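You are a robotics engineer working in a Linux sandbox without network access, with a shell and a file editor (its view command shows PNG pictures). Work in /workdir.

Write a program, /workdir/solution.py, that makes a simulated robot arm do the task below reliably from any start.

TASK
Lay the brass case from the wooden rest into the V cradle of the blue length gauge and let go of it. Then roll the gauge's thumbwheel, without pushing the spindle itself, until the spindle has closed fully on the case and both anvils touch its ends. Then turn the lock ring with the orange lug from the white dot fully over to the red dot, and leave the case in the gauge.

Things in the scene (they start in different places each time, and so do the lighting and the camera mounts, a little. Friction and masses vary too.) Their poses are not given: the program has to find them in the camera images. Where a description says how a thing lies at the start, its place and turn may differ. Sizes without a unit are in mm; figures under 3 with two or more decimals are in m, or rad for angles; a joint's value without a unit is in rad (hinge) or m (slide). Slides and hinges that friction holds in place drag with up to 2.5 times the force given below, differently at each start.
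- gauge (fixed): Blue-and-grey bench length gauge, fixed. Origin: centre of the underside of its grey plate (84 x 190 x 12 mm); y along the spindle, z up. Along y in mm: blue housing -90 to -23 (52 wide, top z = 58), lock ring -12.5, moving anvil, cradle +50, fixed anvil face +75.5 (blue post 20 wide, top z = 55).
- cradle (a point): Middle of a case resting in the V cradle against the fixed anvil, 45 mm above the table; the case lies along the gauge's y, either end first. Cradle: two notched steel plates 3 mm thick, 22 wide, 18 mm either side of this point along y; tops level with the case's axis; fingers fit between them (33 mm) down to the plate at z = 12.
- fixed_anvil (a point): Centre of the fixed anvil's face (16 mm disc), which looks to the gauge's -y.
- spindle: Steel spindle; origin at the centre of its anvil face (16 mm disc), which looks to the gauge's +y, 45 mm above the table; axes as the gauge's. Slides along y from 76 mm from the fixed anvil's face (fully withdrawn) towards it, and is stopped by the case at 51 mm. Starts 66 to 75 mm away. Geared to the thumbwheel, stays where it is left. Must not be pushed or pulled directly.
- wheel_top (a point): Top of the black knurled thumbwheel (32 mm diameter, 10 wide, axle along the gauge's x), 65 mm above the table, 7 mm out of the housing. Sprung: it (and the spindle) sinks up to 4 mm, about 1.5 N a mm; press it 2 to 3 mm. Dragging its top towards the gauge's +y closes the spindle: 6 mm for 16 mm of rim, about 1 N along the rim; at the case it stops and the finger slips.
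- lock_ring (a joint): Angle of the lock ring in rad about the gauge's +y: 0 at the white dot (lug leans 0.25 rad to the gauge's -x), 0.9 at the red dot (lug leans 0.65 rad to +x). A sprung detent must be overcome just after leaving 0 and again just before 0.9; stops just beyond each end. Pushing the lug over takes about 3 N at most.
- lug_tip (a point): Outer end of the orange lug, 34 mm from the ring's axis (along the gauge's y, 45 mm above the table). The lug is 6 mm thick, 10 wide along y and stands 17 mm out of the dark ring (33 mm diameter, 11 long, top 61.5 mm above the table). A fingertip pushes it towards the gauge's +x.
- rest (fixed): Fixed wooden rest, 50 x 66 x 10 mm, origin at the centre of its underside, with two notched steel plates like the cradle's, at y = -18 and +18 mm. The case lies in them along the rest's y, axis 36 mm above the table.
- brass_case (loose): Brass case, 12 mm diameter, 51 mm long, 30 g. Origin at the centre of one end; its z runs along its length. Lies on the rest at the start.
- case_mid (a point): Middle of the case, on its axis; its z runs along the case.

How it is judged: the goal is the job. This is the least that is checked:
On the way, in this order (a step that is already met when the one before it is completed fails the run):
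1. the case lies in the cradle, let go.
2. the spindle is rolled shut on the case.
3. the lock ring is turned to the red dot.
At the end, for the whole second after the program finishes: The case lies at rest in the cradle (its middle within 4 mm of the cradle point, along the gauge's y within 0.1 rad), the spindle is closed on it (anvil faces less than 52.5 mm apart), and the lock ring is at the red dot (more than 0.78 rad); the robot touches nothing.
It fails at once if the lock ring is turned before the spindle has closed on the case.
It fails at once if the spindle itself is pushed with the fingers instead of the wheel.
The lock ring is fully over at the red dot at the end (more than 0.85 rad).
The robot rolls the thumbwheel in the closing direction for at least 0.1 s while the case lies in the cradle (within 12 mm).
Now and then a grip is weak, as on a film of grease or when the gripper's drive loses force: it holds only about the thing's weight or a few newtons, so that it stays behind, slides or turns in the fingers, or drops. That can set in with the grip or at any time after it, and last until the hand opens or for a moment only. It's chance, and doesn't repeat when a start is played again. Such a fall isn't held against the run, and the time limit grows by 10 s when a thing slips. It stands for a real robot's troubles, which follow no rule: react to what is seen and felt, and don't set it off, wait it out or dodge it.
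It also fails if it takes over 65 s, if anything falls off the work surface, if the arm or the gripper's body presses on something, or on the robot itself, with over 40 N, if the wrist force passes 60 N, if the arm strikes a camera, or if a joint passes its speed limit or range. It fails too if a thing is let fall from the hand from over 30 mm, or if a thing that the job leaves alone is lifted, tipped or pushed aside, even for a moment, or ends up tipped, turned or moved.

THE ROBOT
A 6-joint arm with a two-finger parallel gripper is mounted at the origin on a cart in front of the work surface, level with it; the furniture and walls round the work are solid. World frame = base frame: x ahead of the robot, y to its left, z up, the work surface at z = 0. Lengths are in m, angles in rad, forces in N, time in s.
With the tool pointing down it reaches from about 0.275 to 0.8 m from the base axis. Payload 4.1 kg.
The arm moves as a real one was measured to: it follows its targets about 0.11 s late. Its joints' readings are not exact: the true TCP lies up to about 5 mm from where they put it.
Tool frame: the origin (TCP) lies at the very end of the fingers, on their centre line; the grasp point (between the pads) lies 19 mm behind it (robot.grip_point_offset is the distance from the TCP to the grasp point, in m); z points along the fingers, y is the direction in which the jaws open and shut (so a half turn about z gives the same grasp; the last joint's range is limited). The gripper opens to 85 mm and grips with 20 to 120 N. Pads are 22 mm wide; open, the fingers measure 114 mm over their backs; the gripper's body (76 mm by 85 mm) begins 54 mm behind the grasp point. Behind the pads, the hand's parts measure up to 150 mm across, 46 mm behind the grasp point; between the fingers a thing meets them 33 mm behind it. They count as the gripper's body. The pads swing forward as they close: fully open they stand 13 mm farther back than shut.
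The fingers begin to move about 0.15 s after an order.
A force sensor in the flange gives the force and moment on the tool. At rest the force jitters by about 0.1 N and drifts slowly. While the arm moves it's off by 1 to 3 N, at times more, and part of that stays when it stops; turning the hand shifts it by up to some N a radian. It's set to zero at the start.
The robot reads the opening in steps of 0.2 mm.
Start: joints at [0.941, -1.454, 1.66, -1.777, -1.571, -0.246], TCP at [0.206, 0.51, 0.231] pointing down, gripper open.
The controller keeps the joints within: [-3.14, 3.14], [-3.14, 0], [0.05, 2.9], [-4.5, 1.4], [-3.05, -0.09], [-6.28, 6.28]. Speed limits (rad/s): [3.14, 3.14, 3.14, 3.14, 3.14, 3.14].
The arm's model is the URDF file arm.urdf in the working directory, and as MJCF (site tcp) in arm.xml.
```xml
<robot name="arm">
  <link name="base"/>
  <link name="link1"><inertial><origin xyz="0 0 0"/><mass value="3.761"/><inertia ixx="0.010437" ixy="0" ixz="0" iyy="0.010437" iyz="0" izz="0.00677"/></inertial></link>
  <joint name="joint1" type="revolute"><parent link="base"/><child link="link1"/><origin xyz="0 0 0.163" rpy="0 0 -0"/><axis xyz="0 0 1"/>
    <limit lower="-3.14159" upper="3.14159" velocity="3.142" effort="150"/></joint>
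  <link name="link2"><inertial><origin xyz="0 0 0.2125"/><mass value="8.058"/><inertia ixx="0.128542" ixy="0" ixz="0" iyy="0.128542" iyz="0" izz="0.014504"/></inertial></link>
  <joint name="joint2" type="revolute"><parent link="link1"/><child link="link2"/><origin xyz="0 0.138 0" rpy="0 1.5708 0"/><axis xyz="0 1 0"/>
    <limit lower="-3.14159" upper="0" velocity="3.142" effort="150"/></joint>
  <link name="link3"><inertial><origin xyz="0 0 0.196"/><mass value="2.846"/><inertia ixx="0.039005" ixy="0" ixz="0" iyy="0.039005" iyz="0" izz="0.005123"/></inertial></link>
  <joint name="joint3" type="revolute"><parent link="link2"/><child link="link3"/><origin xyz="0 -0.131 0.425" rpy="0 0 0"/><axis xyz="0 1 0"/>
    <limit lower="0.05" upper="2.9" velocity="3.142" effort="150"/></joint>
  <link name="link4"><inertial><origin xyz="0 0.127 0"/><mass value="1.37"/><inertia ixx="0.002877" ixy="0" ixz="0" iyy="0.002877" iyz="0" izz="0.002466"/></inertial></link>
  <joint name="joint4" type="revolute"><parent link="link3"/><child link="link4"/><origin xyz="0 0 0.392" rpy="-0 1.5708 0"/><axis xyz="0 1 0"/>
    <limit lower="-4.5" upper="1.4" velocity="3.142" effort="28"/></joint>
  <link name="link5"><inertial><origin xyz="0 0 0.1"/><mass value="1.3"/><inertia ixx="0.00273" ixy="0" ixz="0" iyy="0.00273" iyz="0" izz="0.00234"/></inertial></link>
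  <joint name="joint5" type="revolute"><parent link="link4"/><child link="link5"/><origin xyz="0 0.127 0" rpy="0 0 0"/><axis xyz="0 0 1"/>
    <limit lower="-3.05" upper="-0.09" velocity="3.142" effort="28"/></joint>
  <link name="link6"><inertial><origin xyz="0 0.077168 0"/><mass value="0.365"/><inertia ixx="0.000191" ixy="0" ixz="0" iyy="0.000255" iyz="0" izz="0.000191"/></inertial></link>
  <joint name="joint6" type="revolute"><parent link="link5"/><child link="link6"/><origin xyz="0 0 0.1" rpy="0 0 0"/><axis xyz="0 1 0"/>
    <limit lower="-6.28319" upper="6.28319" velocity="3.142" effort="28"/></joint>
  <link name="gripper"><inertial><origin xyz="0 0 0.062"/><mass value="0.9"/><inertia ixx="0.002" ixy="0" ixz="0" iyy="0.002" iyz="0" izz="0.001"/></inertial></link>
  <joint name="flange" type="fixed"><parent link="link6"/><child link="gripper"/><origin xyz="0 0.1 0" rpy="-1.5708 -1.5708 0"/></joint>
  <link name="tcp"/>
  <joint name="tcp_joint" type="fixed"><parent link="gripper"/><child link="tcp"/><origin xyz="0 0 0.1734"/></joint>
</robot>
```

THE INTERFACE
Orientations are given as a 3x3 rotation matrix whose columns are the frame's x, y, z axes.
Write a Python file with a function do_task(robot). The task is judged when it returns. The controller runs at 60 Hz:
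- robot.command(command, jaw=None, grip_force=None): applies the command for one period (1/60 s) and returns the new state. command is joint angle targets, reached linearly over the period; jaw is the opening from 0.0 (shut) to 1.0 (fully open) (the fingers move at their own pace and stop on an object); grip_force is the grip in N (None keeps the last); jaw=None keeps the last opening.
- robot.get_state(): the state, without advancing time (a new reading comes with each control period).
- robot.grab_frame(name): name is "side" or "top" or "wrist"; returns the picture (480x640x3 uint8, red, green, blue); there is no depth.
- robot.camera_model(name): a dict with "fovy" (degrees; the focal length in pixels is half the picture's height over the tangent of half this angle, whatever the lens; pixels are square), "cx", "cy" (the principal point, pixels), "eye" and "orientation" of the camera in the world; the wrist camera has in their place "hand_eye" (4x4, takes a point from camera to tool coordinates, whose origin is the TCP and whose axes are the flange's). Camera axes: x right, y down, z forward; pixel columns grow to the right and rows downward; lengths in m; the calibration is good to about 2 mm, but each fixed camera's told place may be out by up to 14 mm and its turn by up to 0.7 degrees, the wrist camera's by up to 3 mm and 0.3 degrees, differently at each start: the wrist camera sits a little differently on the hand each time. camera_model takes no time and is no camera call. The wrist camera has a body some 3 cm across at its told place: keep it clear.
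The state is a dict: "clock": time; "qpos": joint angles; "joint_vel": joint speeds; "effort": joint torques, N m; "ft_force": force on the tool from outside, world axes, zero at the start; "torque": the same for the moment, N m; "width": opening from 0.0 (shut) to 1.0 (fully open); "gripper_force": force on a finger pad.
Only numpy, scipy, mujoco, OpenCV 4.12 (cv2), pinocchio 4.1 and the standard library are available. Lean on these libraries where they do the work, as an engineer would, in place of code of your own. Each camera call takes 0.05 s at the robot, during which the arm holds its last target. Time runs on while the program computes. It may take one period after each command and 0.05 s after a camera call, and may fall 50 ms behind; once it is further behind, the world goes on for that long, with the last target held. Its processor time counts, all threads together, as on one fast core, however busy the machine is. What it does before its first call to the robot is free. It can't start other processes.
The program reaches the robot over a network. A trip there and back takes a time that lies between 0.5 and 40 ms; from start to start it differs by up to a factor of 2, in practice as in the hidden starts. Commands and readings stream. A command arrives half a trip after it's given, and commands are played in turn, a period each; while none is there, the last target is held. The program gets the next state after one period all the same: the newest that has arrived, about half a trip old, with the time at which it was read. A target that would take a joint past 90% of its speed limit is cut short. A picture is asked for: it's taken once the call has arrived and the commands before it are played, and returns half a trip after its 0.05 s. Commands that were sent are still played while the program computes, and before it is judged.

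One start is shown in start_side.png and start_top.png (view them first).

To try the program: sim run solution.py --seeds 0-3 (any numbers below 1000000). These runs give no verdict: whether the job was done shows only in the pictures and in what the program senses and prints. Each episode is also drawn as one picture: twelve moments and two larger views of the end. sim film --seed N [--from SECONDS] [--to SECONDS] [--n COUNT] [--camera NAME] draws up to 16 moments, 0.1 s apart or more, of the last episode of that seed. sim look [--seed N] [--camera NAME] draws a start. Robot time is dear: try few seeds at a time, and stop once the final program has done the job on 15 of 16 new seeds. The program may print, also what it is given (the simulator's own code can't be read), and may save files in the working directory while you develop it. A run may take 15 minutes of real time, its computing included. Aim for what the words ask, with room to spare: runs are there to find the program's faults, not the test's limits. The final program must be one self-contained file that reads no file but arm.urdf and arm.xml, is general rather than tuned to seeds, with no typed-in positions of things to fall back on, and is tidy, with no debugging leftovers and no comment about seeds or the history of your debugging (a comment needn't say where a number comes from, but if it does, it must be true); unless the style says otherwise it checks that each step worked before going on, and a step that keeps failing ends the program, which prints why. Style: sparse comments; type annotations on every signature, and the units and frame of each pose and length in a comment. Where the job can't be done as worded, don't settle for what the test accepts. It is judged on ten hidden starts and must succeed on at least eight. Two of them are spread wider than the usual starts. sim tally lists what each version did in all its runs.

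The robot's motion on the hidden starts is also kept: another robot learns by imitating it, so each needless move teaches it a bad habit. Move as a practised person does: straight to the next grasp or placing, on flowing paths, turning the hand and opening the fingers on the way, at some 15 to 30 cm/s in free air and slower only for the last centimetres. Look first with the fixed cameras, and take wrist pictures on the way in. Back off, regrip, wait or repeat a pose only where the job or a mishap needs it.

View /workdir/start_side.png

View /workdir/start_top.png

```bash
cd /workdir; ls -la; cat arm.xml; sim --help; sim run --help; sim look --help; sim film --help; nproc; python -V; pip list 2>/dev/null
```

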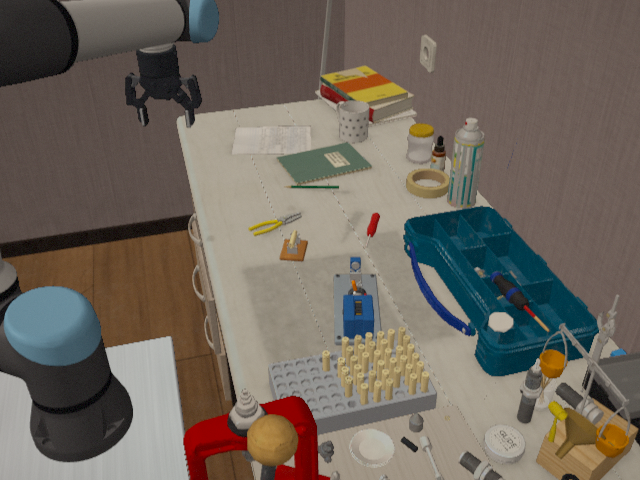

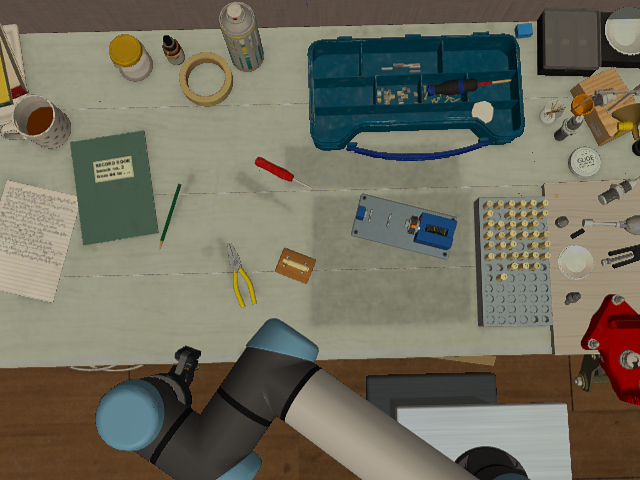

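```text
total 856
drwxr-xr-x  3 agent agent   4096 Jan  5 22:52 .
drwxr-xr-x 23 root  root    4096 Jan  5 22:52 ..
-rw-r--r--  1 agent agent   2853 Jan  1  1970 arm.urdf
-rw-r--r--  1 agent agent   1908 Jan  1  1970 arm.xml
drwxr-xr-x  2 agent agent   4096 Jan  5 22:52 pics
-rw-r--r--  1 agent agent 461059 Jan  1  1970 start_side.png
-rw-r--r--  1 agent agent 391258 Jan  1  1970 start_top.png
<mujoco model="arm">
  <compiler angle="radian" eulerseq="XYZ"/>
  <worldbody>
    <body name="link1" pos="0 0 0.163" euler="0 0 -0">
      <joint name="joint1" axis="0 0 1" range="-3.14159 3.14159" armature="2.92"/>
      <inertial pos="0 0 0" mass="3.761" fullinertia="0.010437 0.010437 0.00677 0 0 0"/>
      <body name="link2" pos="0 0.138 0" euler="0 1.5708 0">
        <joint name="joint2" axis="0 1 0" range="-3.14159 0" armature="2.92"/>
        <inertial pos="0 0 0.2125" mass="8.058" fullinertia="0.128542 0.128542 0.014504 0 0 0"/>
        <body name="link3" pos="0 -0.131 0.425" euler="0 0 0">
          <joint name="joint3" axis="0 1 0" range="0.05 2.9" armature="2.59"/>
          <inertial pos="0 0 0.196" mass="2.846" fullinertia="0.039005 0.039005 0.005123 0 0 0"/>
          <body name="link4" pos="0 0 0.392" euler="-0 1.5708 0">
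            <joint name="joint4" axis="0 1 0" range="-4.5 1.4" armature="0.302"/>
            <inertial pos="0 0.127 0" mass="1.37" fullinertia="0.002877 0.002877 0.002466 0 0 0"/>
            <body name="link5" pos="0 0.127 0" euler="0 0 0">
              <joint name="joint5" axis="0 0 1" range="-3.05 -0.09" armature="0.297"/>
              <inertial pos="0 0 0.1" mass="1.3" fullinertia="0.00273 0.00273 0.00234 0 0 0"/>
              <body name="link6" pos="0 0 0.1" euler="0 0 0">
                <joint name="joint6" axis="0 1 0" range="-6.28319 6.28319" armature="0.292"/>
                <inertial pos="0 0.077168 0" mass="0.365" fullinertia="0.000191 0.000255 0.000191 0 0 0"/>
                <body name="gripper" pos="0 0.1 0" euler="-1.5708 -1.5708 0">
                  <inertial pos="0 0 0.062" mass="0.9" diaginertia="0.002 0.002 0.001"/>
                  <site name="tcp" pos="0 0 0.1734"/>
                </body>
              </body>
            </body>
          </body>
        </body>
      </body>
    </body>
  </worldbody>
</mujoco>usage: sim [-h] {run,look,film,tally} ...

positional arguments:
  {run,look,film,tally}

options:
  -h, --help            show this help message and exit
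usage: sim run [-h] [--seeds SEEDS] [--film] program

positional arguments:
  program

options:
  -h, --help     show this help message and exit
  --seeds SEEDS
  --film
usage: sim look [-h] [--seed SEED] [--camera CAMERA]

options:
  -h, --help       show this help message and exit
  --seed SEED
  --camera CAMERA
usage: sim film [-h] [--seed SEED] [--from START] [--to STOP] [--n N]
                [--camera CAMERA]

options:
  -h, --help       show this help message and exit
  --seed SEED
  --from START
  --to STOP
  --n N
  --camera CAMERA
4
Python 3.13.15
```

```bash
cd /workdir; for s in 1 2 3 4 5 6; do sim look --seed $s --camera top; done; sim look --seed 1 --camera wrist; sim look --seed 1; ls pics; sim tally; python -c "import cv2,scipy,mujoco,pinocchio;print(mujoco.__version__)"; python -c "import matplotlib"
```

```text
picture: /workdir/pics/look_1.png
picture: /workdir/pics/look_2.png
picture: /workdir/pics/look_3.png
picture: /workdir/pics/look_4.png
picture: /workdir/pics/look_5.png
picture: /workdir/pics/look_6.png
picture: /workdir/pics/look_7.png
picture: /workdir/pics/look_8.png
look_1.png
look_2.png
look_3.png
look_4.png
look_5.png
look_6.png
look_7.png
look_8.png
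no runs yet
3.10.0
Traceback (most recent call last):
  File "<string>", line 1, in <module>
    import matplotlib
ModuleNotFoundError: No module named 'matplotlib'
```

```bash
cd /workdir; python -c "
import cv2,numpy as np
I=[cv2.imread(f'pics/look_{i}.png') for i in range(1,9)]
print([i.shape for i in I])
cv2.imwrite('m.png',np.vstack([np.hstack(I[0:2]),np.hstack(I[2:4]),np.hstack(I[4:6])]))"
```

View /workdir/m.png

View /workdir/pics/look_7.png

```text
[(480, 640, 3), (480, 640, 3), (480, 640, 3), (480, 640, 3), (480, 640, 3), (480, 640, 3), (480, 640, 3), (480, 640, 3)]
```

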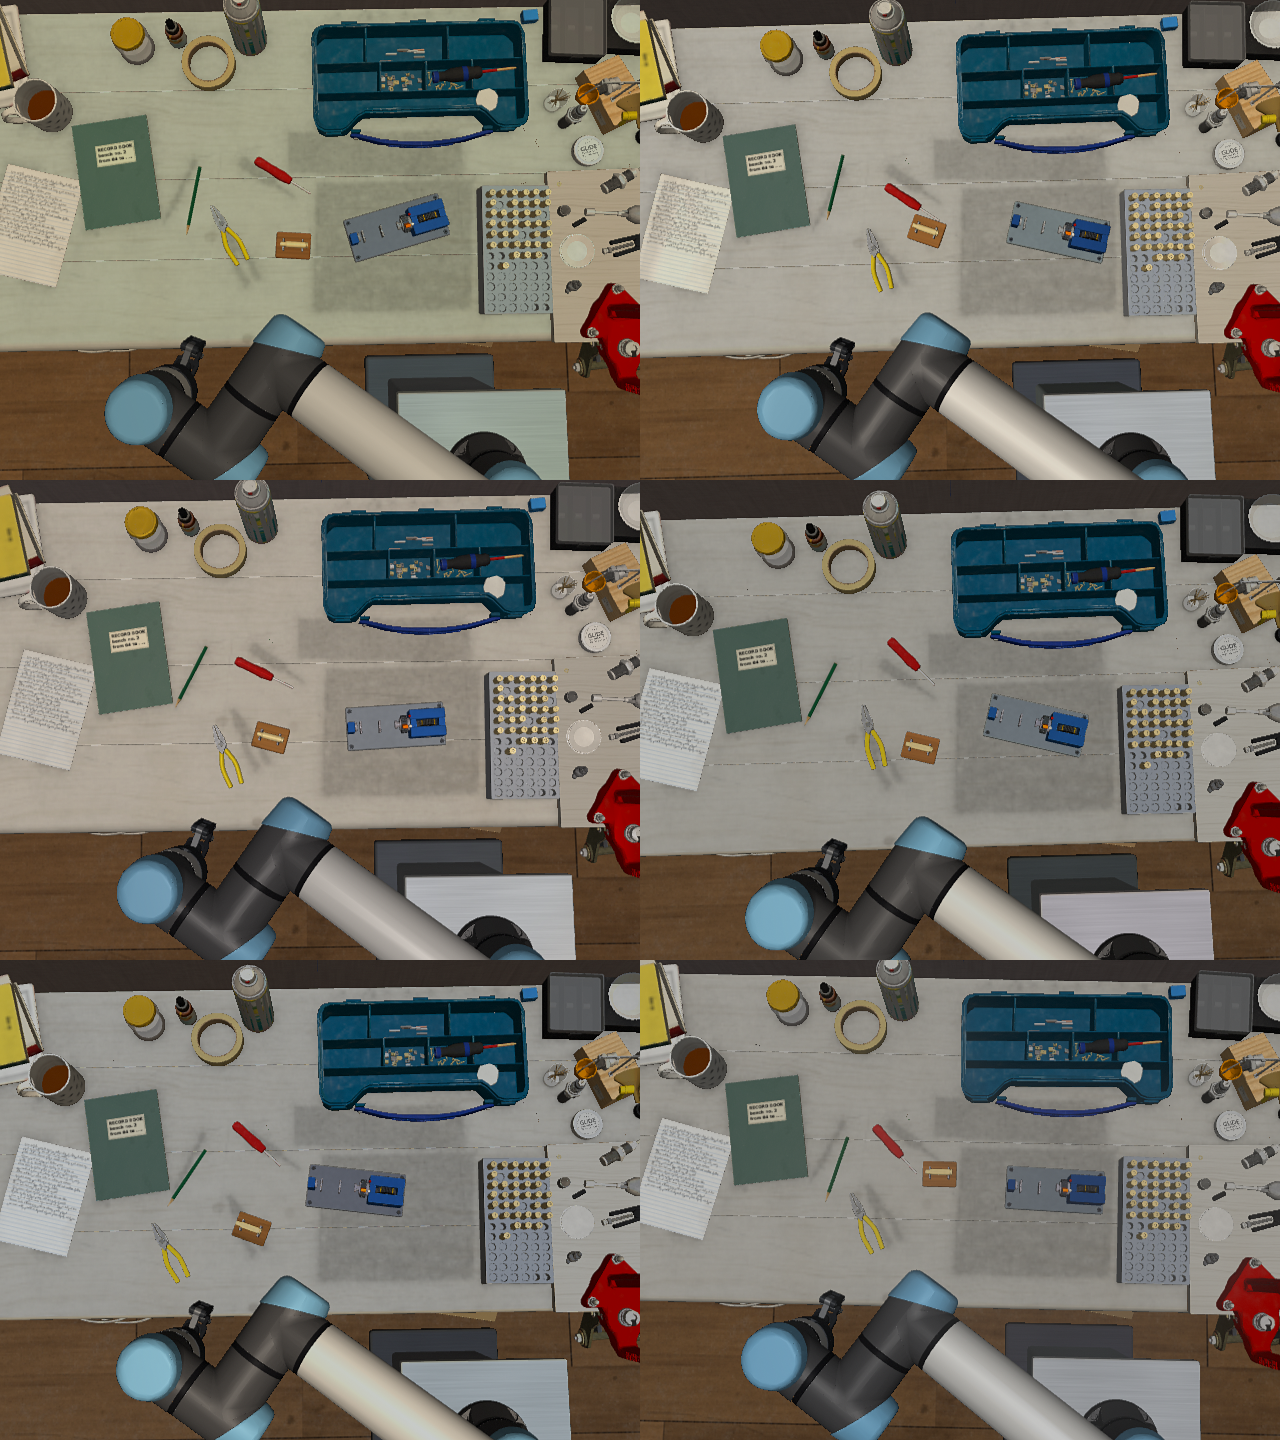

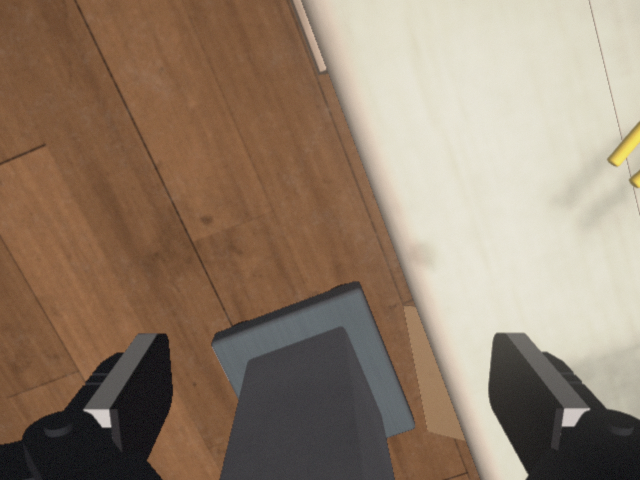

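```bash
cd /workdir; mkdir -p d; cat > p0.py <<'E'
import numpy as np, pickle
def do_task(robot):
    np.set_printoptions(precision=4,suppress=True)
    for n in ['top','side','wrist']: print(n,robot.camera_model(n))
    print(robot.get_state(), robot.grip_point_offset)
    pickle.dump({n:(robot.camera_model(n),robot.grab_frame(n)) for n in ['top','side','wrist']},open('d/p0.pkl','wb'))
E
sim run p0.py --seeds 1; ls d; python -c "
import cv2,numpy as np
I=[cv2.imread(f'pics/look_{i}.png') for i in (1,2,5)]
cv2.imwrite('m.png',np.vstack([cv2.resize(i[185:290,220:480],None,fx=4,fy=4,interpolation=cv2.INTER_CUBIC) for i in I]))"
```

View /workdir/m.png

```text
seed 1: ran (1.56 s)
  peaks (forces smoothed over 0.04 s; joint_speed as a share of its limit): {'wrist_N': 0.02, 'joint_speed': 0.0}
  printed:
    top {'fovy': 36.80660119859337, 'cx': 326.53661267893415, 'cy': 239.64994668477618, 'eye': array([0.3179, 0.3067, 1.3747]), 'orientation': array([[-0.019 , -0.9964,  0.0828],
           [-0.9998,  0.0189, -0.0013],
           [-0.0003, -0.0828, -0.9966]])}
    side {'fovy': 39.38479620895203, 'cx': 313.62509649910754, 'cy': 233.0219391284507, 'eye': array([ 0.1863, -0.7507,  0.8392]), 'orientation': array([[ 0.9664, -0.162 ,  0.1996],
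           [-0.2568, -0.5739,  0.7776],
           [-0.0115, -0.8027, -0.5962]])}
    wrist {'fovy': 48.17939067677184, 'cx': 314.66683676204866, 'cy': 240.7983851553872, 'hand_eye': array([[ 0.0012, -0.961 , -0.2766,  0.0705],
           [ 1.    ,  0.0011,  0.0006, -0.0063],
           [-0.0003, -0.2766,  0.961 , -0.1435],
           [ 0.    ,  0.    ,  0.    ,  1.    ]])}
    {'clock': 0.0, 'qpos': array([ 0.9409, -1.4535,  1.66  , -1.7773, -1.5708, -0.2461]), 'joint_vel': array([-0.0001,  0.0001, -0.0007, -0.0001,  0.0003,  0.0006]), 'effort': array([  0.0145, -28.1565, -22.6501,  -2.5253,   0.0092,   0.0125]), 'ft_force': array([0., 0., 0.]), 'torque': array([0.0059, 0.0039, 0.0022]), 'gripper_force': 0.0, 'width': 1.0003981264637} 0.0187
1 run
p0.pkl
```

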